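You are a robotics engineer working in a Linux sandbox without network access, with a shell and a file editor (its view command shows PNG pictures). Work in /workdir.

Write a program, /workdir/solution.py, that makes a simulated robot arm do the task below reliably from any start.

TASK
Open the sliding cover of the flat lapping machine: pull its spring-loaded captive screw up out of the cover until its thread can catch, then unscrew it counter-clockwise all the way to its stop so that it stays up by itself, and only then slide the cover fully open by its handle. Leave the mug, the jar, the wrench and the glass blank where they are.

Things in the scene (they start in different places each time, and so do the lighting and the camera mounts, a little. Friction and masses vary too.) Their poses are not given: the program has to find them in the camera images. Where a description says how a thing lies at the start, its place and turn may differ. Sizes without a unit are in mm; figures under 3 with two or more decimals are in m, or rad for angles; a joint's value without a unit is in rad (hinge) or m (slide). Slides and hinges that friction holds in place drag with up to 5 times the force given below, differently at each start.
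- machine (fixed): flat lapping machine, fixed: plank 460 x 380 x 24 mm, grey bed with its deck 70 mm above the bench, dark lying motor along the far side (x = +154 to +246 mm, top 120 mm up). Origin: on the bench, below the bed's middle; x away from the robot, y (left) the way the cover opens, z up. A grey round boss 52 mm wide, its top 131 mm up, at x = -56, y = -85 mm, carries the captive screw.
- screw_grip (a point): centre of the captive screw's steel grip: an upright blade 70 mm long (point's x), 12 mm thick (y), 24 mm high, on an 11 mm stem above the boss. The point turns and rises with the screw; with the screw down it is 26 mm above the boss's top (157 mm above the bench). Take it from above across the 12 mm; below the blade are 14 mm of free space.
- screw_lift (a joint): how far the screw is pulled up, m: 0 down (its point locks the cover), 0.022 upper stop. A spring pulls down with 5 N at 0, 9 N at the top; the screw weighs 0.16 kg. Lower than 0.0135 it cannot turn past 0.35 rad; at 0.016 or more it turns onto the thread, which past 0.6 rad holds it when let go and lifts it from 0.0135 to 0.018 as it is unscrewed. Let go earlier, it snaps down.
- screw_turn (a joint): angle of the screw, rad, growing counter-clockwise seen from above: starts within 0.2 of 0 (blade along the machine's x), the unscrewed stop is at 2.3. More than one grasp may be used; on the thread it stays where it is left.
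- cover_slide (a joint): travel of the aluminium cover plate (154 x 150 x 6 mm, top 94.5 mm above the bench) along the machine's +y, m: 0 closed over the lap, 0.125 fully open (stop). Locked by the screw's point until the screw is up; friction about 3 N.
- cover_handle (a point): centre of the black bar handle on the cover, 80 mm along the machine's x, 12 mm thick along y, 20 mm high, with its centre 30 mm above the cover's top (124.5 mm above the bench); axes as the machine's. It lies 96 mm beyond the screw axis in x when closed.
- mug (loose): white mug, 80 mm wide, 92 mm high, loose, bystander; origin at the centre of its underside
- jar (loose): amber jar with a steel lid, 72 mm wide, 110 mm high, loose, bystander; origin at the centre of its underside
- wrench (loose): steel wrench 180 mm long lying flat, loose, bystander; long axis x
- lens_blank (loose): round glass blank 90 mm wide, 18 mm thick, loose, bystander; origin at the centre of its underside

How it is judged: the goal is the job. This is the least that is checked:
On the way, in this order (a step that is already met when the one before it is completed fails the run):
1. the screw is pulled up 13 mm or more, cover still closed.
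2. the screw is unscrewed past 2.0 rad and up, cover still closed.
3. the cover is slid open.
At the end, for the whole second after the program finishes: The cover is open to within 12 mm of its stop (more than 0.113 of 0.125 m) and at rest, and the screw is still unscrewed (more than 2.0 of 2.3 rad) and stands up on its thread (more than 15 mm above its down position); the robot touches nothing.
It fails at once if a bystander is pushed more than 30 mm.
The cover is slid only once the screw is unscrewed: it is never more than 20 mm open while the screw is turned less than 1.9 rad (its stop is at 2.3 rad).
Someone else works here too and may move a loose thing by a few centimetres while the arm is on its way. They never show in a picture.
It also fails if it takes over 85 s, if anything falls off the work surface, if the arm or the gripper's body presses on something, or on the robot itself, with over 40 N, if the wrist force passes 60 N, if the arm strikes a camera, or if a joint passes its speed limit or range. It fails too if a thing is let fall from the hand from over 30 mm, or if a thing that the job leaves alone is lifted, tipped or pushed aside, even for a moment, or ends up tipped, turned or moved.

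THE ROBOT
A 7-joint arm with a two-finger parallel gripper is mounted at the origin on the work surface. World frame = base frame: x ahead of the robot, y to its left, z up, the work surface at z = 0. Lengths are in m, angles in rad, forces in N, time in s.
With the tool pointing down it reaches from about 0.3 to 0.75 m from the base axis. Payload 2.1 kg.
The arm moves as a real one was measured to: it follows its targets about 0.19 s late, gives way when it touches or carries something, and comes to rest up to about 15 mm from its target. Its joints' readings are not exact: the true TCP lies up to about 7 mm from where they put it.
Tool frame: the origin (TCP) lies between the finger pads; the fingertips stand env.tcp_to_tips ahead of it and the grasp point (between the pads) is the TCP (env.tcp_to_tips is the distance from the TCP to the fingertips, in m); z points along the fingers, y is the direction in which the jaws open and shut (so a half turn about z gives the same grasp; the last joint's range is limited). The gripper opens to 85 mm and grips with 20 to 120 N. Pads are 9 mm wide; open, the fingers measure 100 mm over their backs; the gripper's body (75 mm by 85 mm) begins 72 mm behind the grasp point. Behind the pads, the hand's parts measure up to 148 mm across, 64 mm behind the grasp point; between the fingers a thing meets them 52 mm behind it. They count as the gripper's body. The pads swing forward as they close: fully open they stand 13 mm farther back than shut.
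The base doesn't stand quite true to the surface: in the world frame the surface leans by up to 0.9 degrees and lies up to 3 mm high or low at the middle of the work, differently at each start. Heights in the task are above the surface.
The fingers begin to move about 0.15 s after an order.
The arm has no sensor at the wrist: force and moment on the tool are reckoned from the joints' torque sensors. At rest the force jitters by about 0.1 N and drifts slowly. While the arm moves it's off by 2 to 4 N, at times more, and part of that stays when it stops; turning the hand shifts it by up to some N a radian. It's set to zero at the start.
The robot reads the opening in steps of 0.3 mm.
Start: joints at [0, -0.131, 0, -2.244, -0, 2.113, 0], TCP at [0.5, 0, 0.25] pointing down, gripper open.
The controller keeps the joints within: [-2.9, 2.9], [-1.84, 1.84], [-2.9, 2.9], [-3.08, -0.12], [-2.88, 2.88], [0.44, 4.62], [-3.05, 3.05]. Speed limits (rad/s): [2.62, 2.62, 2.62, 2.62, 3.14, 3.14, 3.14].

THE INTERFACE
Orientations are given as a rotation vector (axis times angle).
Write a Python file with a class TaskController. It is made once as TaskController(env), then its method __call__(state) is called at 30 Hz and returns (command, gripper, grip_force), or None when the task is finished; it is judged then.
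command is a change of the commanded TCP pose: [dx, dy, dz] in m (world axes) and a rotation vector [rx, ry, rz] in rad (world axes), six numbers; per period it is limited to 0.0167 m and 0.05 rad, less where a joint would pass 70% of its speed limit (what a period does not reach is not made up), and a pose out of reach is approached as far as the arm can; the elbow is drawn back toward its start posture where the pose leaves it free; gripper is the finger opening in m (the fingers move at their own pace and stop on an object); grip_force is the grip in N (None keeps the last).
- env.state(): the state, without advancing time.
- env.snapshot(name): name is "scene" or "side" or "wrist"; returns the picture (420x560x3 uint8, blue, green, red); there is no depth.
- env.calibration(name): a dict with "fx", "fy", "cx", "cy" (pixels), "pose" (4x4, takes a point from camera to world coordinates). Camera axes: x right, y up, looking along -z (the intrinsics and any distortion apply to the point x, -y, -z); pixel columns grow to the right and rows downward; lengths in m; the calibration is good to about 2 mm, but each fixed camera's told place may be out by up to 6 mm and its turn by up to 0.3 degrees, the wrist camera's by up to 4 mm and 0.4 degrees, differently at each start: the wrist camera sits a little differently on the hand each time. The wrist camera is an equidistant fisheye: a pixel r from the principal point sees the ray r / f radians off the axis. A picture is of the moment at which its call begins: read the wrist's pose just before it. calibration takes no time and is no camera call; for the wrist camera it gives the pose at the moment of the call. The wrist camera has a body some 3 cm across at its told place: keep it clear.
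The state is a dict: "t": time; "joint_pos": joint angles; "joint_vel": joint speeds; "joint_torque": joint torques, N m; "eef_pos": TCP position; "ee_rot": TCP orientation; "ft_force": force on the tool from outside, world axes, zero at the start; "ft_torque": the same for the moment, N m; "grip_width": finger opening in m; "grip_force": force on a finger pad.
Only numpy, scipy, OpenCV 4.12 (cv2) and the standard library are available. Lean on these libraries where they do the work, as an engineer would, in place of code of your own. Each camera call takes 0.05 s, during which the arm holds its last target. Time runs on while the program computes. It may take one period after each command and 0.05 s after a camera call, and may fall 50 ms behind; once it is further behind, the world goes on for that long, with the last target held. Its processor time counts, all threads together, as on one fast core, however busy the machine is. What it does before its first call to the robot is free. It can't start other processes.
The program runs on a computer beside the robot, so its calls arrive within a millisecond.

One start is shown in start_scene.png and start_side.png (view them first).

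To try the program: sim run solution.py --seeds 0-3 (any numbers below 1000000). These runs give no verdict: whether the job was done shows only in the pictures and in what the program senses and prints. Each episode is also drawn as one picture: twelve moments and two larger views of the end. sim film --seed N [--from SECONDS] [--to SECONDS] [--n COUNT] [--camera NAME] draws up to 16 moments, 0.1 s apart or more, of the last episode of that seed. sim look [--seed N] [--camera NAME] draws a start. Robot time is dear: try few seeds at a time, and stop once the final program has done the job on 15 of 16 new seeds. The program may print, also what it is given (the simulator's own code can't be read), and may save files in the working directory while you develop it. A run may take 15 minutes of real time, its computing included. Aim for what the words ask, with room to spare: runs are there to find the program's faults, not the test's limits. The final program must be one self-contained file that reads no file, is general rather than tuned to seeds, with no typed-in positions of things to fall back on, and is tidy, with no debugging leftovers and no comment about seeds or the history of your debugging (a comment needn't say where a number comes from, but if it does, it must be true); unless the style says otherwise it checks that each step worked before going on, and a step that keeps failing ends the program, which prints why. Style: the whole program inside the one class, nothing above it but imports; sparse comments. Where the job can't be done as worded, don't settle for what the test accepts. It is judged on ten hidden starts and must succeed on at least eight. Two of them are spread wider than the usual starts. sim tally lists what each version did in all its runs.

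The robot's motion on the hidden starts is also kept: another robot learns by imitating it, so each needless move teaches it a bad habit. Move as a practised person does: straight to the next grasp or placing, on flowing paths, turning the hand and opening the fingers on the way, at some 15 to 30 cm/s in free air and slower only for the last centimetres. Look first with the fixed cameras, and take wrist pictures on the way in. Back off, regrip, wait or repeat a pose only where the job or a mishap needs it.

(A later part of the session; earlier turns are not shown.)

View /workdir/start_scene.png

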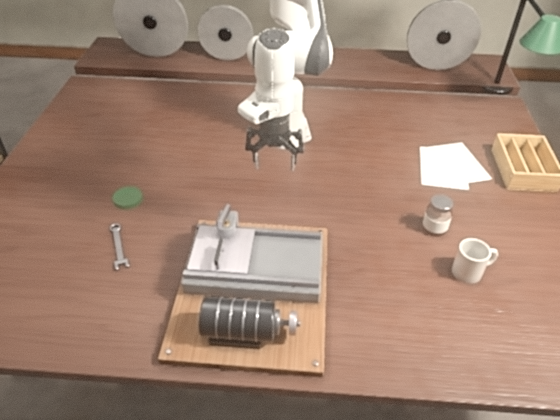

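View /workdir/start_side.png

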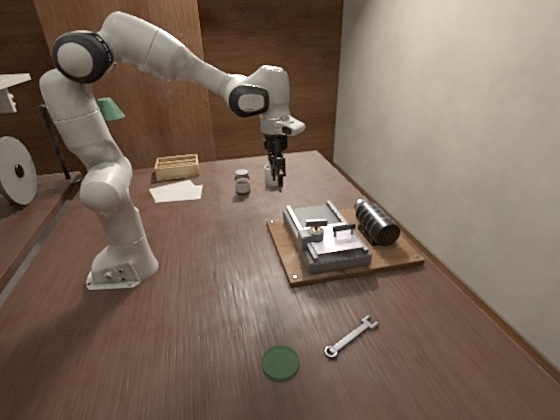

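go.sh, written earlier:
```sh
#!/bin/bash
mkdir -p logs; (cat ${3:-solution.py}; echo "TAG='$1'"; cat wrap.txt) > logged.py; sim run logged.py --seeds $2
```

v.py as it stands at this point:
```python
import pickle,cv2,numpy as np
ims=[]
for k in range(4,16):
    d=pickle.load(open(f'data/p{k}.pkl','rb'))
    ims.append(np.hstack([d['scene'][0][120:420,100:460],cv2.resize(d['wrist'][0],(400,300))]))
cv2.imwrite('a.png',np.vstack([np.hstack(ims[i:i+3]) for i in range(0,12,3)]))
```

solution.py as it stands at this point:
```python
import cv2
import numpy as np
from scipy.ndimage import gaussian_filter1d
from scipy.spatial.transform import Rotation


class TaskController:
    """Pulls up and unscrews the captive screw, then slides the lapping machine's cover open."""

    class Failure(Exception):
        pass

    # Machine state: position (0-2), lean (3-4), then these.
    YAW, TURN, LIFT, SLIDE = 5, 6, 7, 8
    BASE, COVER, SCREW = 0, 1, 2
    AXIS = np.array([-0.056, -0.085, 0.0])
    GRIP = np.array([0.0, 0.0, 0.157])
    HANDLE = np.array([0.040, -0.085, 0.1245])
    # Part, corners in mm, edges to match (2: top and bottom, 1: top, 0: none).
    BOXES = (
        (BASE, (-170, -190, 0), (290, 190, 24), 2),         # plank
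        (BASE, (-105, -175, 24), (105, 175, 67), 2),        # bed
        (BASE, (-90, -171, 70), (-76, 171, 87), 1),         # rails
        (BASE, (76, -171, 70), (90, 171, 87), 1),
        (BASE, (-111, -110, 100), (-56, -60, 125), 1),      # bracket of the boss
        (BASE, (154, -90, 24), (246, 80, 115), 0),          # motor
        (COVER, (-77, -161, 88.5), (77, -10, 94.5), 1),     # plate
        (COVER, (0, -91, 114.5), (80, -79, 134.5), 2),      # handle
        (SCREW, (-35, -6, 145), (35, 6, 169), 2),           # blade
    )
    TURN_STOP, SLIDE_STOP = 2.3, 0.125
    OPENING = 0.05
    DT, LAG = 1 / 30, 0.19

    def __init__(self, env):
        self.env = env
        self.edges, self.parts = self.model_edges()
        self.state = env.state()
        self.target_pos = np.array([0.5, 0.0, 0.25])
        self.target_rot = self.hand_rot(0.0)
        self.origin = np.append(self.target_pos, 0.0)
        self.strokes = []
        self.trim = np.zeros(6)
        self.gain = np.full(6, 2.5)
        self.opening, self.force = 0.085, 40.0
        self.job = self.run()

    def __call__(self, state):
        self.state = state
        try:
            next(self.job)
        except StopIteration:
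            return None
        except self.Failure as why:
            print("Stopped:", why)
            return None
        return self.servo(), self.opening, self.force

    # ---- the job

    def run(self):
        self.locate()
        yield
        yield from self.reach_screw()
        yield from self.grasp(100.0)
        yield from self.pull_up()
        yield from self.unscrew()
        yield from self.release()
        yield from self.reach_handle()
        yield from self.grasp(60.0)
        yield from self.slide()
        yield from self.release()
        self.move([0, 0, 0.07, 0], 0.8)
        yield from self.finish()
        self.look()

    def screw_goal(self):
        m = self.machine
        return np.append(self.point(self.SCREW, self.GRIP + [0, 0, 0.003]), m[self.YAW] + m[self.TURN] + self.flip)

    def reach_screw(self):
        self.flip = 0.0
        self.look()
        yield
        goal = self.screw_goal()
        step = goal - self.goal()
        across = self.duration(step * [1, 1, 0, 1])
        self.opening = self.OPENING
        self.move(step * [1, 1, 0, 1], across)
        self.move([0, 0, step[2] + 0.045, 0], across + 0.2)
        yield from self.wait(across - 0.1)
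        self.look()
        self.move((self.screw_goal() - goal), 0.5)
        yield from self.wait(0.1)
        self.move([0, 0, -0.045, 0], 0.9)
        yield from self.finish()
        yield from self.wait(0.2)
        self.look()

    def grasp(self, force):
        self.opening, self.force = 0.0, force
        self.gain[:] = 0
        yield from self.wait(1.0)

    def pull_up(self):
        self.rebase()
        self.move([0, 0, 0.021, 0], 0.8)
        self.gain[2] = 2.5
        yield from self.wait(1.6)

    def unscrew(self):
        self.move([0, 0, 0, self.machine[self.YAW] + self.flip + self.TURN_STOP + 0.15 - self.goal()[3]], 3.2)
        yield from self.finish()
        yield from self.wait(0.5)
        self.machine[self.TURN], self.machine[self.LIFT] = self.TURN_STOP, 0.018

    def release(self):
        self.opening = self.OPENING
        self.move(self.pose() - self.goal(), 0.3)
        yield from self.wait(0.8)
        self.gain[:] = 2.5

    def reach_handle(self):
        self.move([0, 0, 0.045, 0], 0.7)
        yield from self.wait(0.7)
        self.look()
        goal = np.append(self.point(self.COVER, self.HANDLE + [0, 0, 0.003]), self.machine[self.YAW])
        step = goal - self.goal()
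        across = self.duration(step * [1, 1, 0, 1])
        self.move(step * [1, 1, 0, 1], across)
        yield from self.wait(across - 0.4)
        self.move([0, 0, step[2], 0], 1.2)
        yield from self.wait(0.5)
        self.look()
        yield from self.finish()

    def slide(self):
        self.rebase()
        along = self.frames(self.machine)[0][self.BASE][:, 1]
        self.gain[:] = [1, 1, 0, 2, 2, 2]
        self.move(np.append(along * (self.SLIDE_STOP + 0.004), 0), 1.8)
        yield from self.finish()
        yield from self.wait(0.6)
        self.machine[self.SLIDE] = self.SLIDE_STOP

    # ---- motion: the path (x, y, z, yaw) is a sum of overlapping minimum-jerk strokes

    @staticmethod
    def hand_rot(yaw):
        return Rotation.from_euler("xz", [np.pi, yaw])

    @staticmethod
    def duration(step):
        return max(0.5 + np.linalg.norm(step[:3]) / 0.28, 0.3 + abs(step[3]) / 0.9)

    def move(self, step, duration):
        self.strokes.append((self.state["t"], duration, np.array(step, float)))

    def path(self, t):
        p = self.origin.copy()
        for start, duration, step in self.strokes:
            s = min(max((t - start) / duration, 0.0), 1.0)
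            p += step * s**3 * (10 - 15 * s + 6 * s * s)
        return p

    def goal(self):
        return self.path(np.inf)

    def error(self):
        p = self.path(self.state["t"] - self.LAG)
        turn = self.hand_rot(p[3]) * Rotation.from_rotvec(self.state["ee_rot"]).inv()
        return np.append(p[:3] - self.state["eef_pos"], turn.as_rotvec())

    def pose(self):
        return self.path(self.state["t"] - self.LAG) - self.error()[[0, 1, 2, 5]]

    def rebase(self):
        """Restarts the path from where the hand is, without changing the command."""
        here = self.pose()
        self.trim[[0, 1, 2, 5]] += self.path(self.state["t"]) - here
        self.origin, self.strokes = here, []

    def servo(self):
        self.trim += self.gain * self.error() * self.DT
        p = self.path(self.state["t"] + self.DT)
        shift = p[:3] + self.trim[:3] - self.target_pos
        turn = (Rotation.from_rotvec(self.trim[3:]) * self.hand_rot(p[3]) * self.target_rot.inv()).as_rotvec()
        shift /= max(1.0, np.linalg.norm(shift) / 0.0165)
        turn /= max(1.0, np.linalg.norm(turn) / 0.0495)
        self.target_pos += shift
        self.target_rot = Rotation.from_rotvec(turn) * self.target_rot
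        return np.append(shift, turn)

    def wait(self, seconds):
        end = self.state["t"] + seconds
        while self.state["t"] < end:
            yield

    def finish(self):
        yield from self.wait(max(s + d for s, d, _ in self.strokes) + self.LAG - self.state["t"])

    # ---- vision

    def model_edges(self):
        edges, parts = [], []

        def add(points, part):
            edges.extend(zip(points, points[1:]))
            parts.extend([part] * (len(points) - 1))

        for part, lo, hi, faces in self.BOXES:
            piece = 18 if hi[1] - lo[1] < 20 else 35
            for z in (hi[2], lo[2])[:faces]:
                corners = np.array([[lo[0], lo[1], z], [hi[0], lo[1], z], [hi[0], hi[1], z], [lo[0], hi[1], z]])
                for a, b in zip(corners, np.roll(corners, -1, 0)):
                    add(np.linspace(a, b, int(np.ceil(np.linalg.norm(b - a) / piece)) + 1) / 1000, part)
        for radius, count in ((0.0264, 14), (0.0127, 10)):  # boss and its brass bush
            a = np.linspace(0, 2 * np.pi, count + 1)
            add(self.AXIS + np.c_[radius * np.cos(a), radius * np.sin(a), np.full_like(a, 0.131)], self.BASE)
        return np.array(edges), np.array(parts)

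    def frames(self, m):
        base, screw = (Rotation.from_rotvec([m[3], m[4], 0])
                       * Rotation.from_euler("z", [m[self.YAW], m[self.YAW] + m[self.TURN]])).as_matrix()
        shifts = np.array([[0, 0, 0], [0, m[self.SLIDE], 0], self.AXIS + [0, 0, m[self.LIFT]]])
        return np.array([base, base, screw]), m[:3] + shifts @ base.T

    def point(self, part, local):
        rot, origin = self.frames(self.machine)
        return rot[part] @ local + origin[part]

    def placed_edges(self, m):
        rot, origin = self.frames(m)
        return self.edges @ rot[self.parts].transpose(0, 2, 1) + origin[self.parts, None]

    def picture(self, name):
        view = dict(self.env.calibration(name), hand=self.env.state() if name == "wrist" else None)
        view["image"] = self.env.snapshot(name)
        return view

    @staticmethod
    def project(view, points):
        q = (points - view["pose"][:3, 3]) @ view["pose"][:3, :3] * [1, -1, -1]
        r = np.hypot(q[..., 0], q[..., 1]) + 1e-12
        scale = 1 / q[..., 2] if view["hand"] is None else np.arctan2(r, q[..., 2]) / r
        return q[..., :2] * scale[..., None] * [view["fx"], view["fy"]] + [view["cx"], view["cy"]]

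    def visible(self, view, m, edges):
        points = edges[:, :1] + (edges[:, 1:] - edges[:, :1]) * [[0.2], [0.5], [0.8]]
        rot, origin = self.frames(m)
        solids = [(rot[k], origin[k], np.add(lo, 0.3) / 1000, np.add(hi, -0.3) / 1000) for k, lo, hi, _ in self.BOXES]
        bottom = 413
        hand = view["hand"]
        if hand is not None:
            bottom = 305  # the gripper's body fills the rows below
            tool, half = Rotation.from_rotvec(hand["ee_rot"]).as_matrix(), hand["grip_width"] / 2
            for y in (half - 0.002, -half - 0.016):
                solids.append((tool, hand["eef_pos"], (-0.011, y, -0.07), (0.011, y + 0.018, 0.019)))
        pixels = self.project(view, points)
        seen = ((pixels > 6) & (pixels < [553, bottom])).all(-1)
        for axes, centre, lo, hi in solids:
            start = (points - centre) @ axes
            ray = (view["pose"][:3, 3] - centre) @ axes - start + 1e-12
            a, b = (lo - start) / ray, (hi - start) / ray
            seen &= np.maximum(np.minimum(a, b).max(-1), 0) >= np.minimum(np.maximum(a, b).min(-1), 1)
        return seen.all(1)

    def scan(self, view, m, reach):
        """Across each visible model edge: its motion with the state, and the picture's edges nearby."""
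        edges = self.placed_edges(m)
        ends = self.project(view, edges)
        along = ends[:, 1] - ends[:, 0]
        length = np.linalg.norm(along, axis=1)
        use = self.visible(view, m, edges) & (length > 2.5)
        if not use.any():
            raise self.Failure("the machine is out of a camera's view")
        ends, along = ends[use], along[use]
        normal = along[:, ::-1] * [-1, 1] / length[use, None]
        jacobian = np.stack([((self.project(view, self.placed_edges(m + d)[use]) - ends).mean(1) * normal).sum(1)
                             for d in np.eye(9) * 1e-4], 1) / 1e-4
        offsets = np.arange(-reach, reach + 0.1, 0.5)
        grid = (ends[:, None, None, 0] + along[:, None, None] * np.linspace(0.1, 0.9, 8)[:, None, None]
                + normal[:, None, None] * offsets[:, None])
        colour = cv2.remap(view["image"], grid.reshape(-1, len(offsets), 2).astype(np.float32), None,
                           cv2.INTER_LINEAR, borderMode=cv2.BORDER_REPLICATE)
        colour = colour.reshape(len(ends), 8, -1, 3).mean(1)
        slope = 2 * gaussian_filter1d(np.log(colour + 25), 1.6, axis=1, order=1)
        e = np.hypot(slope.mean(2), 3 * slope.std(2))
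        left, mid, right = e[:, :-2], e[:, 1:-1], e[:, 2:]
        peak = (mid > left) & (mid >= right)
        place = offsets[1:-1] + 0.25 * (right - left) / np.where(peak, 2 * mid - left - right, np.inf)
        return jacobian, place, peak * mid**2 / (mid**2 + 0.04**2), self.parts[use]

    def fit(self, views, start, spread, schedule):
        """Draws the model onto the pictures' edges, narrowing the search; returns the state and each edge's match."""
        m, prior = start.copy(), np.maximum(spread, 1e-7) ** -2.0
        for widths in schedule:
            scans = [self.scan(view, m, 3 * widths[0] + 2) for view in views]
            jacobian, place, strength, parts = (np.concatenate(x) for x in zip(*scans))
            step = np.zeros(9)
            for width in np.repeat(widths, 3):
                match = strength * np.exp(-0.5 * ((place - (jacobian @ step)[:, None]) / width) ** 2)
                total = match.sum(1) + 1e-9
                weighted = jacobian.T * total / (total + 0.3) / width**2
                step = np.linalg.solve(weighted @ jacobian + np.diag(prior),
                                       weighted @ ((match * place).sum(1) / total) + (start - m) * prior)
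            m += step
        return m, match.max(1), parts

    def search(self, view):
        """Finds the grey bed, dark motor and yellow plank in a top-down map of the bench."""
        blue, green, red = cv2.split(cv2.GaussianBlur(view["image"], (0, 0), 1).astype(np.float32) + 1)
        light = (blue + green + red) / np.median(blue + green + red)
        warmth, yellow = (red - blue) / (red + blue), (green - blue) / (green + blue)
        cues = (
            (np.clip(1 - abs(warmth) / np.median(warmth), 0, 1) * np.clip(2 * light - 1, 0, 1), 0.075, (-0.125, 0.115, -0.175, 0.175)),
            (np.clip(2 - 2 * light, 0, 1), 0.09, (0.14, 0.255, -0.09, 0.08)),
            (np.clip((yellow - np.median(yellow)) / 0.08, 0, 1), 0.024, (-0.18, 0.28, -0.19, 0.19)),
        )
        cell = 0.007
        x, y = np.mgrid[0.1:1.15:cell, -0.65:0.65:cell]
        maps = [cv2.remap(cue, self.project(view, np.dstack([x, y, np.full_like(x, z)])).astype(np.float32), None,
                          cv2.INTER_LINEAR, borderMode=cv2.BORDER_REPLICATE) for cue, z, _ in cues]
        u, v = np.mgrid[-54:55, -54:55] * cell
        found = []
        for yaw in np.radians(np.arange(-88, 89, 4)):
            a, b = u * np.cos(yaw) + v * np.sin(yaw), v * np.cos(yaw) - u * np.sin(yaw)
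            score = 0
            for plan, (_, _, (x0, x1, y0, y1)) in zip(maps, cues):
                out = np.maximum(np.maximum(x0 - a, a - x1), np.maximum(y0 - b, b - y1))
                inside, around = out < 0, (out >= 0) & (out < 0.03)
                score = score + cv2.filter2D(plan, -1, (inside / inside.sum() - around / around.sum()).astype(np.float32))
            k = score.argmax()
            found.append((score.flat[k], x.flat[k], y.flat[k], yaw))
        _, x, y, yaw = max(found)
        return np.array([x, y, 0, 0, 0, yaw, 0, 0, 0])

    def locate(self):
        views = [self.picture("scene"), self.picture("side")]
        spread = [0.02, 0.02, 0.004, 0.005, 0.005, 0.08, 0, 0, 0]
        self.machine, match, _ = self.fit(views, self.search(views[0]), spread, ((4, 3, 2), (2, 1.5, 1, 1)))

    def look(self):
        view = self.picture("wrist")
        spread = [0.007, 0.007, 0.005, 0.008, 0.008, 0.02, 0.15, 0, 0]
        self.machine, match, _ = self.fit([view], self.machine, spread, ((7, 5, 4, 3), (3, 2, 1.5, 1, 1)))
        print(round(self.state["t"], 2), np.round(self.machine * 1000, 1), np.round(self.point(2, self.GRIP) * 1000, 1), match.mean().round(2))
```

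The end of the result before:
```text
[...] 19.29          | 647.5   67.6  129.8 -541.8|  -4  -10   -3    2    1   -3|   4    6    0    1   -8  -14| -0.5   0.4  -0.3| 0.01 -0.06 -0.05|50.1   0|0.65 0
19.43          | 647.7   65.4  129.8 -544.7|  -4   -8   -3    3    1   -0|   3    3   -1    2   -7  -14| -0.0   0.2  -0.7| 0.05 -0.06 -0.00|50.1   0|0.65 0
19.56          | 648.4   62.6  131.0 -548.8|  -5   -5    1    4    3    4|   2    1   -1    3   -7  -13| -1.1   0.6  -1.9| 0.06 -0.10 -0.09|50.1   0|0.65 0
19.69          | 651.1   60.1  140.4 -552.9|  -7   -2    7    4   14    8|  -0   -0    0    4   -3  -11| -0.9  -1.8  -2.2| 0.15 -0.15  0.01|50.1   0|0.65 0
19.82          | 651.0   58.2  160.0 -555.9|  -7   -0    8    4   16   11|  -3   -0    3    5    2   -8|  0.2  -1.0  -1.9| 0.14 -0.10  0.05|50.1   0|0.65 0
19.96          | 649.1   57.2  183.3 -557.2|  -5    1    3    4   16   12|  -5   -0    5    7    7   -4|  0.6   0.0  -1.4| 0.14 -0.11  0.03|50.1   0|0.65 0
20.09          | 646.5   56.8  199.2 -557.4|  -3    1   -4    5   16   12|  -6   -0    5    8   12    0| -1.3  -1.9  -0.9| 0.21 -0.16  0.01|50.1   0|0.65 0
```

```bash
cd /workdir; cat > solution.py <<'E'
import cv2
import numpy as np
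from scipy.ndimage import gaussian_filter1d
from scipy.spatial.transform import Rotation


class TaskController:
    """Pulls up and unscrews the captive screw, then slides the lapping machine's cover open."""

    class Failure(Exception):
        pass

    # The machine's state vector: position (0-2), lean (3-4), then these.
    YAW, TURN, LIFT, SLIDE = 5, 6, 7, 8
    BASE, COVER, SCREW = 0, 1, 2
    # Part, two corners in mm, faces whose edges are matched (1: top, 2: top and bottom).
    BOXES = (
        (BASE, (-170, -190, 0), (290, 190, 24), 2),      # plank
        (BASE, (-105, -175, 24), (105, 175, 67), 2),     # bed
        (BASE, (-90, -171, 70), (-76, 171, 87), 1),      # near rail
        (BASE, (76, -171, 70), (90, 171, 87), 1),        # far rail
        (BASE, (-111, -110, 100), (-56, -60, 125), 1),   # bracket of the boss
        (BASE, (154, -90, 24), (246, 80, 115), 0),       # motor
        (COVER, (-77, -161, 88.5), (77, -10, 94.5), 1),  # plate
        (COVER, (0, -91, 114.5), (80, -79, 134.5), 2),   # handle
        (SCREW, (-35, -6, 145), (35, 6, 169), 2),        # blade
    )
    AXIS = (-0.056, -0.085, 0.0)
    # Both are held 4 mm above their centres, which keeps the fingertips clear below.
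    BLADE_HOLD, HANDLE_HOLD = (0.0, 0.0, 0.161), (0.040, -0.085, 0.1285)
    TURN_STOP, SLIDE_STOP, PULL = 2.3, 0.125, 0.020
    OPENING, CLEARANCE = 0.05, 0.043
    WRIST_RANGE, STIFFNESS = 2.92, 600.0
    DT, LAG = 1 / 30, 0.22
    TRIES = 3

    def __init__(self, env):
        self.env = env
        self.edges, self.parts = self.model_edges()
        self.state = env.state()
        self.origin = np.append(self.state["eef_pos"], 0.0)
        self.strokes = []
        self.target_pos, self.target_rot = self.origin[:3].copy(), self.hand_rot(0.0)
        self.trim = np.zeros(6)
        self.opening, self.force = 0.085, 40.0
        self.holding, self.guard = False, np.inf
        self.job = self.run()

    def __call__(self, state):
        self.state = state
        try:
            next(self.job)
        except StopIteration:
            return None
        except self.Failure as why:
            print("Stopped:", why)
            return None
        return self.servo(), self.opening, self.force

    # ---- The job

    def run(self):
        self.locate()
        self.look()
        yield
        yield from self.attempt("unscrewing", self.free_screw)
        yield from self.attempt("opening the cover", self.open_cover)
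        yield from self.finish()

    def attempt(self, name, step):
        for _ in range(self.TRIES):
            try:
                return (yield from step())
            except self.Failure as why:
                print(f"{name} failed: {why}")
            yield from self.back_off()
        raise self.Failure(f"{name} failed {self.TRIES} times")

    def free_screw(self):
        yield from self.reach(self.blade_pose, self.TURN_STOP + 0.05 - self.machine[self.TURN])
        yield from self.grasp(100.0)
        down = self.pose()[2] - self.machine[self.LIFT]
        self.turn_range = (-0.2, self.TURN_STOP)
        yield from self.pull_up(down + self.PULL)
        yield from self.unscrew(down + self.PULL)
        yield from self.unload(down + 0.017)
        if self.pose()[2] - down < 0.0145:
            raise self.Failure("the thread does not hold the screw up")
        self.machine[[self.TURN, self.LIFT]] = self.TURN_STOP, self.thread(self.TURN_STOP)
        self.turn_range = None
        yield from self.release()

    def open_cover(self):
        yield from self.reach(self.handle_pose, 0.0)
        yield from self.grasp(60.0)
        yield from self.slide()
        yield from self.unload()
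        yield from self.release()
        yield from self.wait(0.4)
        if not self.look() or self.machine[self.SLIDE] < self.SLIDE_STOP - 0.006:
            raise self.Failure("the cover is not seen fully open")

    def blade_pose(self):
        return np.append(self.point(self.SCREW, self.BLADE_HOLD), self.machine[self.YAW] + self.machine[self.TURN])

    def handle_pose(self):
        return np.append(self.point(self.COVER, self.HANDLE_HOLD), self.machine[self.YAW])

    def thread(self, turn):
        return np.interp(turn, [0.45, 0.6, self.TURN_STOP], [0.0, 0.0135, 0.018])

    def half_turns(self, pose, sweep):
        """The nearest equivalent grasp from which the last joint can turn on by the sweep."""
        options = np.pi * np.arange(-2, 3)
        joint = np.arctan2(pose[1], pose[0]) - pose[3] - options
        excess = np.maximum(np.maximum(joint, sweep - joint) - self.WRIST_RANGE, 0)
        cost = abs(pose[3] + options - self.goal()[3]) + 1000 * excess
        return np.array([0, 0, 0, options[cost.argmin()]])

    def reach(self, aim, sweep):
        """Arcs over the screw and down onto the grasp, corrected by a wrist picture on the way."""
        flip = self.half_turns(aim(), sweep)
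        step = aim() + flip - self.goal()
        drop = min(self.blade_pose()[2] + self.CLEARANCE, self.goal()[2]) - aim()[2]
        across = 0.5 + max(np.linalg.norm(step[:2]) / 0.25, abs(step[3]) / 1.35, 0.25)
        self.opening = self.OPENING
        self.move(step * [1, 1, 0, 1], across)
        self.move([0, 0, step[2] + drop, 0], across + 0.25)
        yield from self.wait(across - 0.3)
        self.move([0, 0, -drop, 0], 1.0)
        self.guard = 12.0
        yield from self.wait(0.15)
        if not self.look():
            raise self.Failure("the wrist picture does not match the machine")
        yield
        self.move(aim() + flip - self.goal(), 0.5)
        yield from self.finish()
        if not (yield from self.until(lambda: np.linalg.norm(self.error()[:3]) < 0.0035, 2.0)):
            raise self.Failure("the hand does not reach the grasp")

    def grasp(self, force):
        self.opening, self.force = 0.0, force
        self.holding, self.guard = True, 35.0
        closed = yield from self.until(lambda: self.state["grip_force"] > 0.7 * force, 1.5)
        if not closed or not self.gripping():
            raise self.Failure(f"the fingers closed to {1000 * self.state['grip_width']:.0f} mm, not on the 12 mm bar")

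    def gripping(self):
        return 0.006 < self.state["grip_width"] < 0.016

    def keep_height(self, height):
        self.origin[2] += 3.0 * (height - self.pose()[2]) * self.DT

    def pull_up(self, height):
        # The command leads by what the arm gives way under the spring.
        self.move([0, 0, height - self.pose()[2] + 11.0 / self.STIFFNESS, 0], 0.6)
        yield from self.finish()
        if not (yield from self.until(lambda: self.pose()[2] > height - 0.0025, 3.0, lambda: self.keep_height(height))):
            raise self.Failure("the screw does not come up")

    def unscrew(self, height):
        left = self.TURN_STOP - self.machine[self.TURN]
        stop = self.pose()[3] + left
        rest = self.state["ft_torque"][2]
        duration = 0.6 + left / 1.15

        def blocked():
            limit = 0.5 if self.pose()[3] > stop - 0.12 else 1.2
            return rest - self.state["ft_torque"][2] > limit

        self.move([0, 0, 0, left - 0.05], duration)
        self.move([0, 0, 0, 0.35], 1.6, delay=duration - 0.5)
        stopped = yield from self.until(blocked, duration + 1.4, lambda: self.keep_height(height))
        self.halt()
        if not stopped or not self.gripping() or self.pose()[3] < stop - 0.15:
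            raise self.Failure("the screw does not turn to its stop")

    def slide(self):
        along = np.append(self.frames(self.machine)[0][self.BASE][:, 1], 0.0)
        left = self.SLIDE_STOP - self.machine[self.SLIDE]
        stop = self.pose() @ along + left
        duration = 0.5 + abs(left) / 0.15
        drags = []

        def push():
            return -self.state["ft_force"] @ along[:3]

        self.move(along * left, duration)
        yield from self.until(lambda: False, duration - 0.4, lambda: drags.append(push()))
        drag = np.median(drags[-6:])
        self.move(along * drag / self.STIFFNESS, 0.5)
        self.move(along * 0.04, 2.0, delay=0.2)
        arrived = yield from self.until(lambda: self.pose() @ along > stop - 0.005, 2.4)
        if arrived:
            arrived = yield from self.until(lambda: push() > drag + 3.0, 1.5)
        self.halt()
        self.machine[self.SLIDE] = min(self.SLIDE_STOP + self.pose() @ along - stop, self.SLIDE_STOP)
        if not arrived or not self.gripping():
            raise self.Failure("the cover does not slide to its stop")

    def unload(self, height=None):
        """Takes the strain out of the arm, so that it does not spring away when the fingers open."""
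        here = self.pose()
        if height is not None:
            here[2] = height
        self.move(here - self.goal(), 0.3)
        yield from self.finish()

    def release(self):
        self.opening = self.OPENING
        if not (yield from self.until(lambda: self.state["grip_width"] > 0.022, 1.5)):
            raise self.Failure("the fingers do not open")
        self.holding = False
        self.move([0, 0, self.CLEARANCE, 0], 0.6)
        yield from self.wait(0.3)

    def back_off(self):
        self.guard = np.inf
        self.halt()
        yield from self.unload()
        self.opening, self.holding = self.OPENING, False
        yield from self.wait(0.5)
        above = self.point(self.BASE, self.BLADE_HOLD)[2] + self.PULL + self.CLEARANCE
        self.move([0, 0, above - self.goal()[2], 0], 0.9)
        yield from self.finish()
        self.look()
        yield

    # ---- Motion: the path (x, y, z, yaw) is a sum of overlapping smooth strokes

    @staticmethod
    def hand_rot(yaw):
        return Rotation.from_euler("xz", [np.pi, yaw])

    def move(self, step, duration, delay=0.0):
        self.strokes.append((self.state["t"] + delay, duration, np.array(step, float)))

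    def halt(self):
        self.origin, self.strokes = self.path(self.state["t"]), []

    def path(self, t):
        def ramp(u):
            return u - 0.5 if u > 1 else max(u, 0) ** 3 * (1 - u / 2)

        p = self.origin.copy()
        for start, duration, step in self.strokes:
            ease, since = min(duration / 2, 0.5), min(t - start, duration)
            cruise = duration - ease
            p += step * ease / cruise * (ramp(since / ease) - ramp((since - cruise) / ease))
        return p

    def goal(self):
        return self.path(np.inf)

    def error(self):
        p = self.path(self.state["t"] - self.LAG)
        turn = self.hand_rot(p[3]) * Rotation.from_rotvec(self.state["ee_rot"]).inv()
        return np.append(p[:3] - self.state["eef_pos"], turn.as_rotvec())

    def pose(self):
        return self.path(self.state["t"] - self.LAG) - self.error()[[0, 1, 2, 5]]

    def servo(self):
        t = self.state["t"]
        if not self.holding:
            # The trim learns the arm's standing error, so it slows on axes that are moving.
            speed = abs(self.path(t) - self.path(t - 2 * self.LAG)) / (2 * self.LAG)
            busy = np.array([*speed[:3], *[np.linalg.norm(speed[:3])] * 2, 0.1 * speed[3]]) / 0.03
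            self.trim += 2.0 * self.error() * self.DT / (1 + busy**2)
        p = self.path(t + self.DT)
        shift = p[:3] + self.trim[:3] - self.target_pos
        turn = (Rotation.from_rotvec(self.trim[3:]) * self.hand_rot(p[3]) * self.target_rot.inv()).as_rotvec()
        shift /= max(1.0, np.linalg.norm(shift) / 0.0165)
        turn /= max(1.0, np.linalg.norm(turn) / 0.0495)
        self.target_pos += shift
        self.target_rot = Rotation.from_rotvec(turn) * self.target_rot
        return np.append(shift, turn)

    def until(self, done, seconds, meanwhile=lambda: None):
        end = self.state["t"] + seconds
        while not done():
            if self.state["t"] >= end:
                return False
            if np.linalg.norm(self.state["ft_force"]) > self.guard:
                raise self.Failure("the hand meets too much force")
            meanwhile()
            yield
        return True

    def wait(self, seconds):
        yield from self.until(lambda: False, seconds)

    def finish(self):
        yield from self.wait(max(start + duration for start, duration, _ in self.strokes) + self.LAG - self.state["t"])

    # ---- Vision: a model of the machine's edges is fitted to the pictures

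    def locate(self):
        self.turn_range = (-0.2, 0.2)
        spread = [0.02, 0.02, 0.004, 0.005, 0.005, 0.08, 0, 0, 0]
        for _ in range(self.TRIES):
            views = [self.picture("scene"), self.picture("side")]
            self.machine, match = self.fit(views, self.search(views[0]), spread, ((4, 3, 2), (2, 1.5, 1, 1)))
            if match > 0.42:
                return
        raise self.Failure("the fixed cameras do not find the machine")

    def look(self):
        """Refines the machine's state from a wrist picture; says whether the picture matched."""
        view = self.picture("wrist")
        slide = 0.0 if self.turn_range else 0.01
        spread = np.array([0.007, 0.007, 0.005, 0.008, 0.008, 0.02, 0, 0, slide])
        m, _ = self.fit([view], self.machine, spread, ((7, 5, 4, 3, 2),))
        if self.turn_range:
            m[self.TURN] = self.blade_turn(view, m)
            m[self.LIFT] = self.thread(m[self.TURN])
            spread[self.TURN] = 0.03
        m, match = self.fit([view], m, spread, ((3, 2, 1.5, 1, 1),))
        if match > 0.42:
            self.machine = m
        return match > 0.42

    def picture(self, name):
        view = dict(self.env.calibration(name), hand=self.env.state() if name == "wrist" else None)
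        view["image"] = self.env.snapshot(name)
        return view

    def model_edges(self):
        chains = []
        for part, lo, hi, faces in self.BOXES:
            piece = 18 if hi[1] - lo[1] < 20 else 35
            for z in (hi[2], lo[2])[:faces]:
                corners = np.array([[lo[0], lo[1], z], [hi[0], lo[1], z], [hi[0], hi[1], z], [lo[0], hi[1], z]])
                for a, b in zip(corners, np.roll(corners, -1, 0)):
                    chains.append((part, np.linspace(a, b, int(np.ceil(np.linalg.norm(b - a) / piece)) + 1) / 1000))
        for radius, count in ((0.0264, 14), (0.0127, 10)):  # the boss and its brass bush
            a = np.linspace(0, 2 * np.pi, count + 1)
            ring = np.c_[radius * np.cos(a), radius * np.sin(a), np.full_like(a, 0.131)]
            chains.append((self.BASE, ring + self.AXIS))
        edges = np.concatenate([np.stack([c[:-1], c[1:]], 1) for _, c in chains])
        return edges, np.concatenate([[part] * (len(c) - 1) for part, c in chains])

    def frames(self, m):
        base, screw = (Rotation.from_rotvec([m[3], m[4], 0])
                       * Rotation.from_euler("z", [m[self.YAW], m[self.YAW] + m[self.TURN]])).as_matrix()
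        shifts = np.array([[0, 0, 0], [0, m[self.SLIDE], 0], [*self.AXIS[:2], m[self.LIFT]]])
        return np.array([base, base, screw]), m[:3] + shifts @ base.T

    def point(self, part, local):
        rot, origin = self.frames(self.machine)
        return rot[part] @ local + origin[part]

    def placed_edges(self, m):
        rot, origin = self.frames(m)
        return self.edges @ rot[self.parts].transpose(0, 2, 1) + origin[self.parts, None]

    @staticmethod
    def project(view, points):
        q = (points - view["pose"][:3, 3]) @ view["pose"][:3, :3] * [1, -1, -1]
        r = np.hypot(q[..., 0], q[..., 1]) + 1e-12
        scale = 1 / q[..., 2] if view["hand"] is None else np.arctan2(r, q[..., 2]) / r
        return q[..., :2] * scale[..., None] * [view["fx"], view["fy"]] + [view["cx"], view["cy"]]

    def visible(self, view, m, edges, boxes):
        points = edges[:, :1] + (edges[:, 1:] - edges[:, :1]) * [[0.2], [0.5], [0.8]]
        rot, origin = self.frames(m)
        solids = [(rot[k], origin[k], np.add(lo, 0.3) / 1000, np.add(hi, -0.3) / 1000) for k, lo, hi, _ in boxes]
        limit = np.array(view["image"].shape[1::-1]) - 7
        hand = view["hand"]
        if hand is not None:
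            limit[1] = 305  # the gripper's body fills the rows below
            tool, half = Rotation.from_rotvec(hand["ee_rot"]).as_matrix(), hand["grip_width"] / 2
            for y in (half - 0.002, -half - 0.016):
                solids.append((tool, hand["eef_pos"], (-0.011, y, -0.07), (0.011, y + 0.018, 0.019)))
        pixels = self.project(view, points)
        seen = ((pixels > 6) & (pixels < limit)).all(-1)
        for axes, centre, lo, hi in solids:
            start = (points - centre) @ axes
            ray = (view["pose"][:3, 3] - centre) @ axes - start + 1e-12
            a, b = (lo - start) / ray, (hi - start) / ray
            seen &= np.maximum(np.minimum(a, b).max(-1), 0) >= np.minimum(np.maximum(a, b).min(-1), 1)
        return seen.all(1) & (np.linalg.norm(pixels[:, 2] - pixels[:, 0], axis=1) > 1.5)

    @staticmethod
    def scan(view, ends, reach):
        """Looks across each segment: its normal, and the offset and strength of the picture's edges."""
        along = ends[:, 1] - ends[:, 0]
        normal = along[:, ::-1] * [-1, 1] / np.linalg.norm(along, axis=1, keepdims=True)
        offsets = np.arange(-reach, reach + 0.1, 0.5)
        grid = (ends[:, None, None, 0] + along[:, None, None] * np.linspace(0.1, 0.9, 8)[:, None, None]
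                + normal[:, None, None] * offsets[:, None])
        colour = cv2.remap(view["image"], grid.reshape(-1, len(offsets), 2).astype(np.float32), None,
                           cv2.INTER_LINEAR, borderMode=cv2.BORDER_REPLICATE)
        colour = colour.reshape(len(ends), 8, -1, 3).mean(1)
        slope = 2 * gaussian_filter1d(np.log(colour + 25), 1.6, axis=1, order=1)
        contrast = np.hypot(slope.mean(2), 3 * slope.std(2))
        left, mid, right = contrast[:, :-2], contrast[:, 1:-1], contrast[:, 2:]
        peak = (mid > left) & (mid >= right)
        place = offsets[1:-1] + 0.25 * (right - left) / np.where(peak, 2 * mid - left - right, np.inf)
        return normal, place, peak * mid**2 / (mid**2 + 0.04**2)

    def fit(self, views, start, spread, schedule):
        """Draws the model onto the pictures' edges in a narrowing band; returns the state and its match, 0 to 1."""
        m, prior = start.copy(), np.maximum(spread, 1e-7) ** -2.0
        for widths in schedule:
            edges = np.array([self.placed_edges(m + d) for d in np.eye(10, 9, -1) * 1e-4])
            scans = []
            for view in views:
                ends = self.project(view, edges[:, self.visible(view, m, edges[0], self.BOXES)])
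                if ends.shape[1] < 15:
                    return start.copy(), 0.0
                normal, place, strength = self.scan(view, ends[0], 3 * widths[0] + 2)
                scans.append((((ends[1:] - ends[0]).mean(2) * normal).sum(2).T / 1e-4, place, strength))
            jacobian, place, strength = (np.concatenate(x) for x in zip(*scans))
            step = np.zeros(9)
            for width in np.repeat(widths, 3):
                match = strength * np.exp(-0.5 * ((place - (jacobian @ step)[:, None]) / width) ** 2)
                total = match.sum(1) + 1e-9
                weighted = jacobian.T * total / (total + 0.3) / width**2
                step = np.linalg.solve(weighted @ jacobian + np.diag(prior),
                                       weighted @ ((match * place).sum(1) / total) + (start - m) * prior)
            m += step
        return m, match.max(1).mean()

    def blade_turn(self, view, m):
        """The screw's angle at which the outline of the blade's top matches best."""
        turns = np.arange(self.turn_range[0] - 0.025, self.turn_range[1] + 0.04, 0.025)
        top = (self.parts == self.SCREW) & (self.edges[:, 0, 2] > self.BLADE_HOLD[2])
        edges = np.concatenate([self.placed_edges(np.r_[m[:6], t, self.thread(t), 0])[top] for t in turns])
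        _, place, strength = self.scan(view, self.project(view, edges), 4)
        match = (strength * np.exp(-0.5 * (place / 1.5) ** 2)).max(1)
        score = np.where(self.visible(view, m, edges, ()), match, 0.3).reshape(len(turns), -1).mean(1)
        return turns[(score - 0.02 * abs(turns - m[self.TURN])).argmax()]

    def search(self, view):
        """Finds the grey bed, the dark motor and the yellow plank in top-down maps of the bench."""
        blue, green, red = cv2.split(cv2.GaussianBlur(view["image"], (0, 0), 1).astype(np.float32) + 1)
        light = (blue + green + red) / np.median(blue + green + red)
        warmth, yellow = (red - blue) / (red + blue), (green - blue) / (green + blue)
        grey = np.clip(1 - abs(warmth) / np.median(warmth), 0, 1) * np.clip(2 * light - 1, 0, 1)
        dark = np.clip(2 - 2 * light, 0, 1)
        wood = np.clip((yellow - np.median(yellow)) / 0.08, 0, 1)
        cell = 0.007
        x, y = np.mgrid[0.1:1.15:cell, -0.65:0.65:cell]
        maps = [cv2.remap(cue, self.project(view, np.dstack([x, y, np.full_like(x, z)])).astype(np.float32), None,
                          cv2.INTER_LINEAR, borderMode=cv2.BORDER_REPLICATE)
                for cue, z in ((grey, 0.075), (dark, 0.09), (wood, 0.024))]
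        outlines = ((-0.095, 0.145, -0.175, 0.175), (0.165, 0.28, -0.09, 0.08), (-0.16, 0.3, -0.19, 0.19))
        u, v = np.mgrid[-56:57, -56:57] * cell
        found = []
        for yaw in np.radians(np.arange(-88, 89, 4)):
            a, b = u * np.cos(yaw) + v * np.sin(yaw), v * np.cos(yaw) - u * np.sin(yaw)
            score = 0
            for plan, (x0, x1, y0, y1) in zip(maps, outlines):
                out = np.max([x0 - a, a - x1, y0 - b, b - y1], axis=0)
                inside, around = out < 0, (out >= 0) & (out < 0.03)
                score = score + cv2.filter2D(plan, -1, np.float32(inside / inside.sum() - around / around.sum()))
            best = score.argmax()
            found.append((score.flat[best], x.flat[best], y.flat[best], yaw))
        _, x, y, yaw = max(found)
        return np.array([x, y, 0, 0, 0, yaw, 0, 0, 0])
E
cat > off.py <<'E'
import numpy as np,pickle,time,cv2
from solution import TaskController as T
np.set_printoptions(suppress=True,linewidth=170)
class Env:
    def __init__(s,d): s.d=d
    def state(s): return s.d['state']
    def calibration(s,n): return s.d[n][1]
    def snapshot(s,n): return s.d[n][0]
P=np.load('P3.npy'); rng=np.random.default_rng(0); E=[]
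for k in range(16):
    c=T(Env(pickle.load(open(f'data/p{k}.pkl','rb'))))
    q=[]; f=c.fit
    def fit(*a): r=f(*a); q.append(r[1]); return r
    c.fit=fit
    s=c.search(c.picture('scene')); c.locate(); m1=c.machine.copy(); t=time.time(); c.look(); t=time.time()-t; m2=c.machine.copy(); g=c.blade_pose()
    qq=np.round([q[0],q[-1]],2); E.append((s-m1)[[0,1,5]])
    dev=[]
    for i in range(20):
        c.machine=m1+rng.uniform(-1,1,9)*[.01,.01,.006,0,0,.03,0,0,0]; c.look(); dev.append(abs(c.blade_pose()-g))
    dev=np.array(dev); bad=[]
    for i in range(10):
        c.machine=m1+rng.choice([-1,1],9)*[.04,.04,0,0,0,.15,0,0,0]; c.look(); bad.append(q[-1])
    V=[c.picture('scene'),c.picture('side')]; d2=[];b2=[]
    for i in range(20):
        m,qx=f(V,s+rng.uniform(-1,1,9)*[.01,.01,0,0,0,.04,0,0,0],[0.02, 0.02, 0.004, 0.005, 0.005, 0.08, 0, 0, 0],((4, 3, 2), (2, 1.5, 1, 1))); d2.append(abs(m-m1)[[0,1,5]])
        b2.append(f(V,s+rng.choice([-1,1],9)*[.06,.06,0,0,0,.3,0,0,0],[0.02, 0.02, 0.004, 0.005, 0.005, 0.08, 0, 0, 0],((4, 3, 2), (2, 1.5, 1, 1)))[1])
    print(k,'coarse',np.round((s-m1)[[0,1,5]]*1000),'basin',np.round(np.max(d2,0)*1000),'wrist-fixed',np.round((m2-m1)[[0,1,2,5]]*1000),'turn',round(m2[6],3),round(P[k,2,6],3),qq,'dev',np.round(dev.max(0)*1000,1),'bad',np.round([max(b2),np.median(bad),max(bad)],2),round(t*1000))
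print(np.mean(E,0))
E
python3 off.py
```

```text
0 coarse [  6.   4. -35.] basin [0. 0. 1.] wrist-fixed [  3.  -9.   0. -14.] turn 0.012 0.023 [0.65 0.72] dev [0.1 0.1 0.1 3.1] bad [0.24 0.14 0.23] 14
1 coarse [  1.   4. -26.] basin [0. 0. 1.] wrist-fixed [ 3. -8.  7.  2.] turn -0.091 -0.091 [0.64 0.68] dev [ 0.4  0.4  0.7 64.6] bad [0.26 0.16 0.16] 12
2 coarse [25. -3.  7.] basin [0. 0. 0.] wrist-fixed [ 3. -5.  6. -4.] turn -0.102 -0.131 [0.68 0.68] dev [ 0.4  0.4  0.3 96.7] bad [0.26 0.16 0.22] 12
3 coarse [  4.  -7. -15.] basin [0. 0. 1.] wrist-fixed [13. -7. -3.  2.] turn 0.107 0.119 [0.64 0.68] dev [  0.4   0.4   0.6 180.3] bad [0.26 0.18 0.24] 13
4 coarse [-10. -14. -25.] basin [0. 0. 0.] wrist-fixed [-0. -0. -3. -8.] turn -0.213 -0.105 [0.63 0.74] dev [  0.2   0.4   0.4 114. ] bad [0.32 0.21 0.23] 13
5 coarse [ 18.  -4. -55.] basin [0. 0. 0.] wrist-fixed [11. -9.  4. -0.] turn -0.175 -0.172 [0.71 0.78] dev [  0.2   0.3   0.7 133.8] bad [0.28 0.12 0.19] 12
6 coarse [ 29.   4. -68.] basin [20.  1.  8.] wrist-fixed [-3. -6.  6. -3.] turn 0.083 0.092 [0.63 0.66] dev [  3.7   8.9  13.4 126.8] bad [0.34 0.13 0.15] 12
7 coarse [ 22.  -4. -22.] basin [1. 0. 6.] wrist-fixed [ 9. -6. -1. -5.] turn 0.025 0.03 [0.65 0.68] dev [ 0.2  0.4  0.8 50.8] bad [0.22 0.16 0.23] 13
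8 coarse [ 18. -11.  20.] basin [0. 0. 0.] wrist-fixed [ 2. -4. 10. -6.] turn 0.152 0.152 [0.68 0.75] dev [  0.2   0.3   0.6 157.5] bad [0.28 0.16 0.18] 13
9 coarse [ 17.  -6. -16.] basin [0. 0. 0.] wrist-fixed [ 4. -8.  4. -3.] turn 0.092 0.09 [0.63 0.74] dev [ 0.8  4.8 13.5 23. ] bad [0.21 0.14 0.18] 13
10 coarse [  6.  -7. -20.] basin [0. 0. 0.] wrist-fixed [ 6.  1. -7. -5.] turn -0.143 -0.139 [0.63 0.75] dev [ 0.1  0.1  0.3 15.2] bad [0.19 0.14 0.17] 15
11 coarse [21. -4. 36.] basin [4. 0. 3.] wrist-fixed [  2. -17.   0.  -5.] turn 0.002 -0.031 [0.57 0.63] dev [  8.7  28.4   5.3 210.8] bad [0.22 0.13 0.15] 14
12 coarse [  0.  -3. -21.] basin [2. 0. 1.] wrist-fixed [ 2. -7. 11.  4.] turn -0.075 -0.052 [0.52 0.7 ] dev [  4.8  12.3   9.1 280.1] bad [0.27 0.2  0.25] 11
13 coarse [  6.  -6. -52.] basin [0. 0. 0.] wrist-fixed [ 2. -4.  4. -3.] turn -0.21 -0.172 [0.66 0.72] dev [ 0.1  0.3  0.2 30.9] bad [0.28 0.16 0.19] 13
14 coarse [ 3. -6.  7.] basin [0. 0. 0.] wrist-fixed [ 7. -9.  8. -9.] turn 0.121 0.124 [0.67 0.75] dev [ 3.8  7.5  5.7 63.6] bad [0.28 0.17 0.21] 13
15 coarse [  3.  -3. -29.] basin [0. 0. 0.] wrist-fixed [  6. -13.   8.  -6.] turn -0.02 0.037 [0.69 0.68] dev [  6.3  15.7  17.5 128.2] bad [0.25 0.18 0.23] 15
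[ 0.0106627  -0.00408516 -0.0196099 ]
```

```bash
cd /workdir; python3 - <<'E'
s=open('solution.py').read()
s=s.replace("((-0.095, 0.145, -0.175, 0.175), (0.165, 0.28, -0.09, 0.08), (-0.16, 0.3, -0.19, 0.19))","((-0.085, 0.155, -0.175, 0.175), (0.175, 0.29, -0.09, 0.08), (-0.15, 0.31, -0.19, 0.19))")
s=s.replace("""        self.look()
        yield
        yield from self.attempt("uns""","""        self.look(wide=True)
        yield
        yield from self.attempt("uns""")
s=s.replace("""        self.look()
        yield

""","""        self.look(wide=True)
        yield

""")
s=s.replace("def look(self):","def look(self, wide=False):")
s=s.replace("""        m, _ = self.fit([view], self.machine, spread, ((7, 5, 4, 3, 2),))
""","""        m, _ = self.best_fit([view], self.machine, 0.012 if wide else 0, spread, ((7, 5, 4, 3, 2),))
""")
s=s.replace("self.fit(views, self.search(views[0]), spread,","self.best_fit(views, self.search(views[0]), 0.015, spread,")
s=s.replace("""    def blade_turn(""","""    def best_fit(self, views, start, scatter, spread, schedule):
        shifts = [(0, 0), (1, 1), (1, -1), (-1, 1), (-1, -1)] if scatter else [(0, 0)]
        fits = [self.fit(views, start + scatter * np.pad(shift, (0, 7)), spread, schedule) for shift in shifts]
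        return max(fits, key=lambda found: found[1])

    def blade_turn(""")
open('solution.py','w').write(s)
E
sed -i 's/c.look()/c.look(True)/g; s/qq=np.round(\[q\[0\]/qq=np.round([max(q[:5])/' off.py; python3 off.py; ./go.sh b 12-15
```

```text
0 coarse [ -1.  11. -35.] basin [0. 0. 1.] wrist-fixed [  3.  -9.   0. -13.] turn 0.012 0.023 [0.66 0.72] dev [0.1 0.1 0.1 3.1] bad [0.29 0.16 0.28] 38
1 coarse [-6. -3. 43.] basin [0. 0. 1.] wrist-fixed [ 3. -8.  7.  1.] turn -0.092 -0.091 [0.64 0.68] dev [ 0.1  0.1  0.3 31.8] bad [0.25 0.19 0.23] 33
2 coarse [11. -3.  7.] basin [0. 0. 0.] wrist-fixed [ 3. -5.  6. -4.] turn -0.102 -0.131 [0.68 0.68] dev [ 0.3  0.4  0.2 96. ] bad [0.25 0.18 0.33] 35
3 coarse [ -3.  -7. -15.] basin [0. 0. 1.] wrist-fixed [13. -7. -3.  3.] turn 0.09 0.119 [0.64 0.67] dev [ 0.4  0.4  0.3 47.8] bad [0.27 0.2  0.28] 33
4 coarse [-17. -21. -25.] basin [0. 0. 0.] wrist-fixed [-0. -0. -3. -8.] turn -0.213 -0.105 [0.63 0.74] dev [  0.2   0.3   0.4 110.3] bad [0.34 0.24 0.25] 34
5 coarse [  4.  -4. -55.] basin [0. 0. 0.] wrist-fixed [11. -9.  4.  0.] turn -0.151 -0.172 [0.7  0.78] dev [ 0.2  0.1  0.2 75.1] bad [0.28 0.17 0.26] 35
6 coarse [ 15.   4. -69.] basin [0. 0. 1.] wrist-fixed [-3. -5.  6. -4.] turn 0.083 0.092 [0.64 0.66] dev [ 0.1  0.2  0.1 19.4] bad [0.27 0.18 0.21] 33
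7 coarse [  8.  -3. -22.] basin [0. 0. 0.] wrist-fixed [ 9. -6. -1. -5.] turn 0.025 0.03 [0.65 0.68] dev [ 0.3  0.1  0.5 17.4] bad [0.23 0.19 0.28] 33
8 coarse [ 11. -11.  19.] basin [0. 0. 0.] wrist-fixed [ 2. -4. 10. -7.] turn 0.152 0.152 [0.68 0.74] dev [ 0.2  0.2  0.4 54.2] bad [0.27 0.22 0.27] 34
9 coarse [ 10.  -6. -16.] basin [0. 0. 0.] wrist-fixed [ 4. -8.  4. -3.] turn 0.093 0.09 [0.63 0.74] dev [ 0.1  0.   0.1 15.7] bad [0.21 0.18 0.31] 34
10 coarse [ -8.  -7. -20.] basin [0. 0. 0.] wrist-fixed [ 6.  1. -7. -5.] turn -0.143 -0.139 [0.63 0.75] dev [ 0.2  0.1  0.2 15.4] bad [0.2  0.17 0.22] 40
11 coarse [14. -4. 36.] basin [1. 0. 1.] wrist-fixed [  3. -17.   1.  -5.] turn 0.003 -0.031 [0.58 0.62] dev [ 0.3  0.6  0.8 88.3] bad [0.21 0.15 0.28] 36
12 coarse [ -5.   4. -22.] basin [2. 0. 1.] wrist-fixed [ 4. -7. 12.  4.] turn -0.075 -0.052 [0.53 0.68] dev [ 0.4  0.6  0.8 99.4] bad [0.26 0.25 0.3 ] 36
13 coarse [ -1.  -6. -52.] basin [0. 0. 0.] wrist-fixed [ 2. -4.  5. -3.] turn -0.179 -0.172 [0.67 0.73] dev [ 0.2  0.4  0.3 39.3] bad [0.28 0.21 0.25] 35
14 coarse [ -4.  -6. -63.] basin [0. 0. 0.] wrist-fixed [ 7. -9.  8. -9.] turn 0.121 0.124 [0.67 0.75] dev [ 0.1  0.2  0.1 64.6] bad [0.28 0.2  0.33] 37
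15 coarse [ -4.   4. -29.] basin [0. 0. 0.] wrist-fixed [  6. -13.   8.  -7.] turn -0.016 0.037 [0.69 0.68] dev [ 0.4  0.1  0.7 48.8] bad [0.27 0.21 0.34] 41
[ 0.00164786 -0.00362747 -0.01977034]
seed 12: ran (16.98 s, 0.37 s of it while the program computed)
  peaks (forces smoothed over 0.04 s; joint_speed as a share of its limit): {'wrist_N': 18.27, 'joint_speed': 0.44}
  printed:
    logs/b_0628_0673.pkl
seed 13: ran (17.17 s, 0.33 s of it while the program computed)
  peaks (forces smoothed over 0.04 s; joint_speed as a share of its limit): {'wrist_N': 16.76, 'joint_speed': 0.44}
  printed:
    logs/b_0522_0573.pkl
seed 14: ran (17.47 s, 0.35 s of it while the program computed)
  peaks (forces smoothed over 0.04 s; joint_speed as a share of its limit): {'wrist_N': 11.26, 'joint_speed': 0.37}
  printed:
    logs/b_0523_0401.pkl
seed 15: ran (15.8 s, 0.35 s of it while the program computed)
  peaks (forces smoothed over 0.04 s; joint_speed as a share of its limit): {'wrist_N': 16.03, 'joint_speed': 0.46}
  printed:
    logs/b_0564_0646.pkl
seed 12 drawn, picture: /workdir/pics/film_21_12.png
seed 13 drawn, picture: /workdir/pics/film_21_13.png
seed 14 drawn, picture: /workdir/pics/film_21_14.png
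seed 15 drawn, picture: /workdir/pics/film_21_15.png
4 run
```

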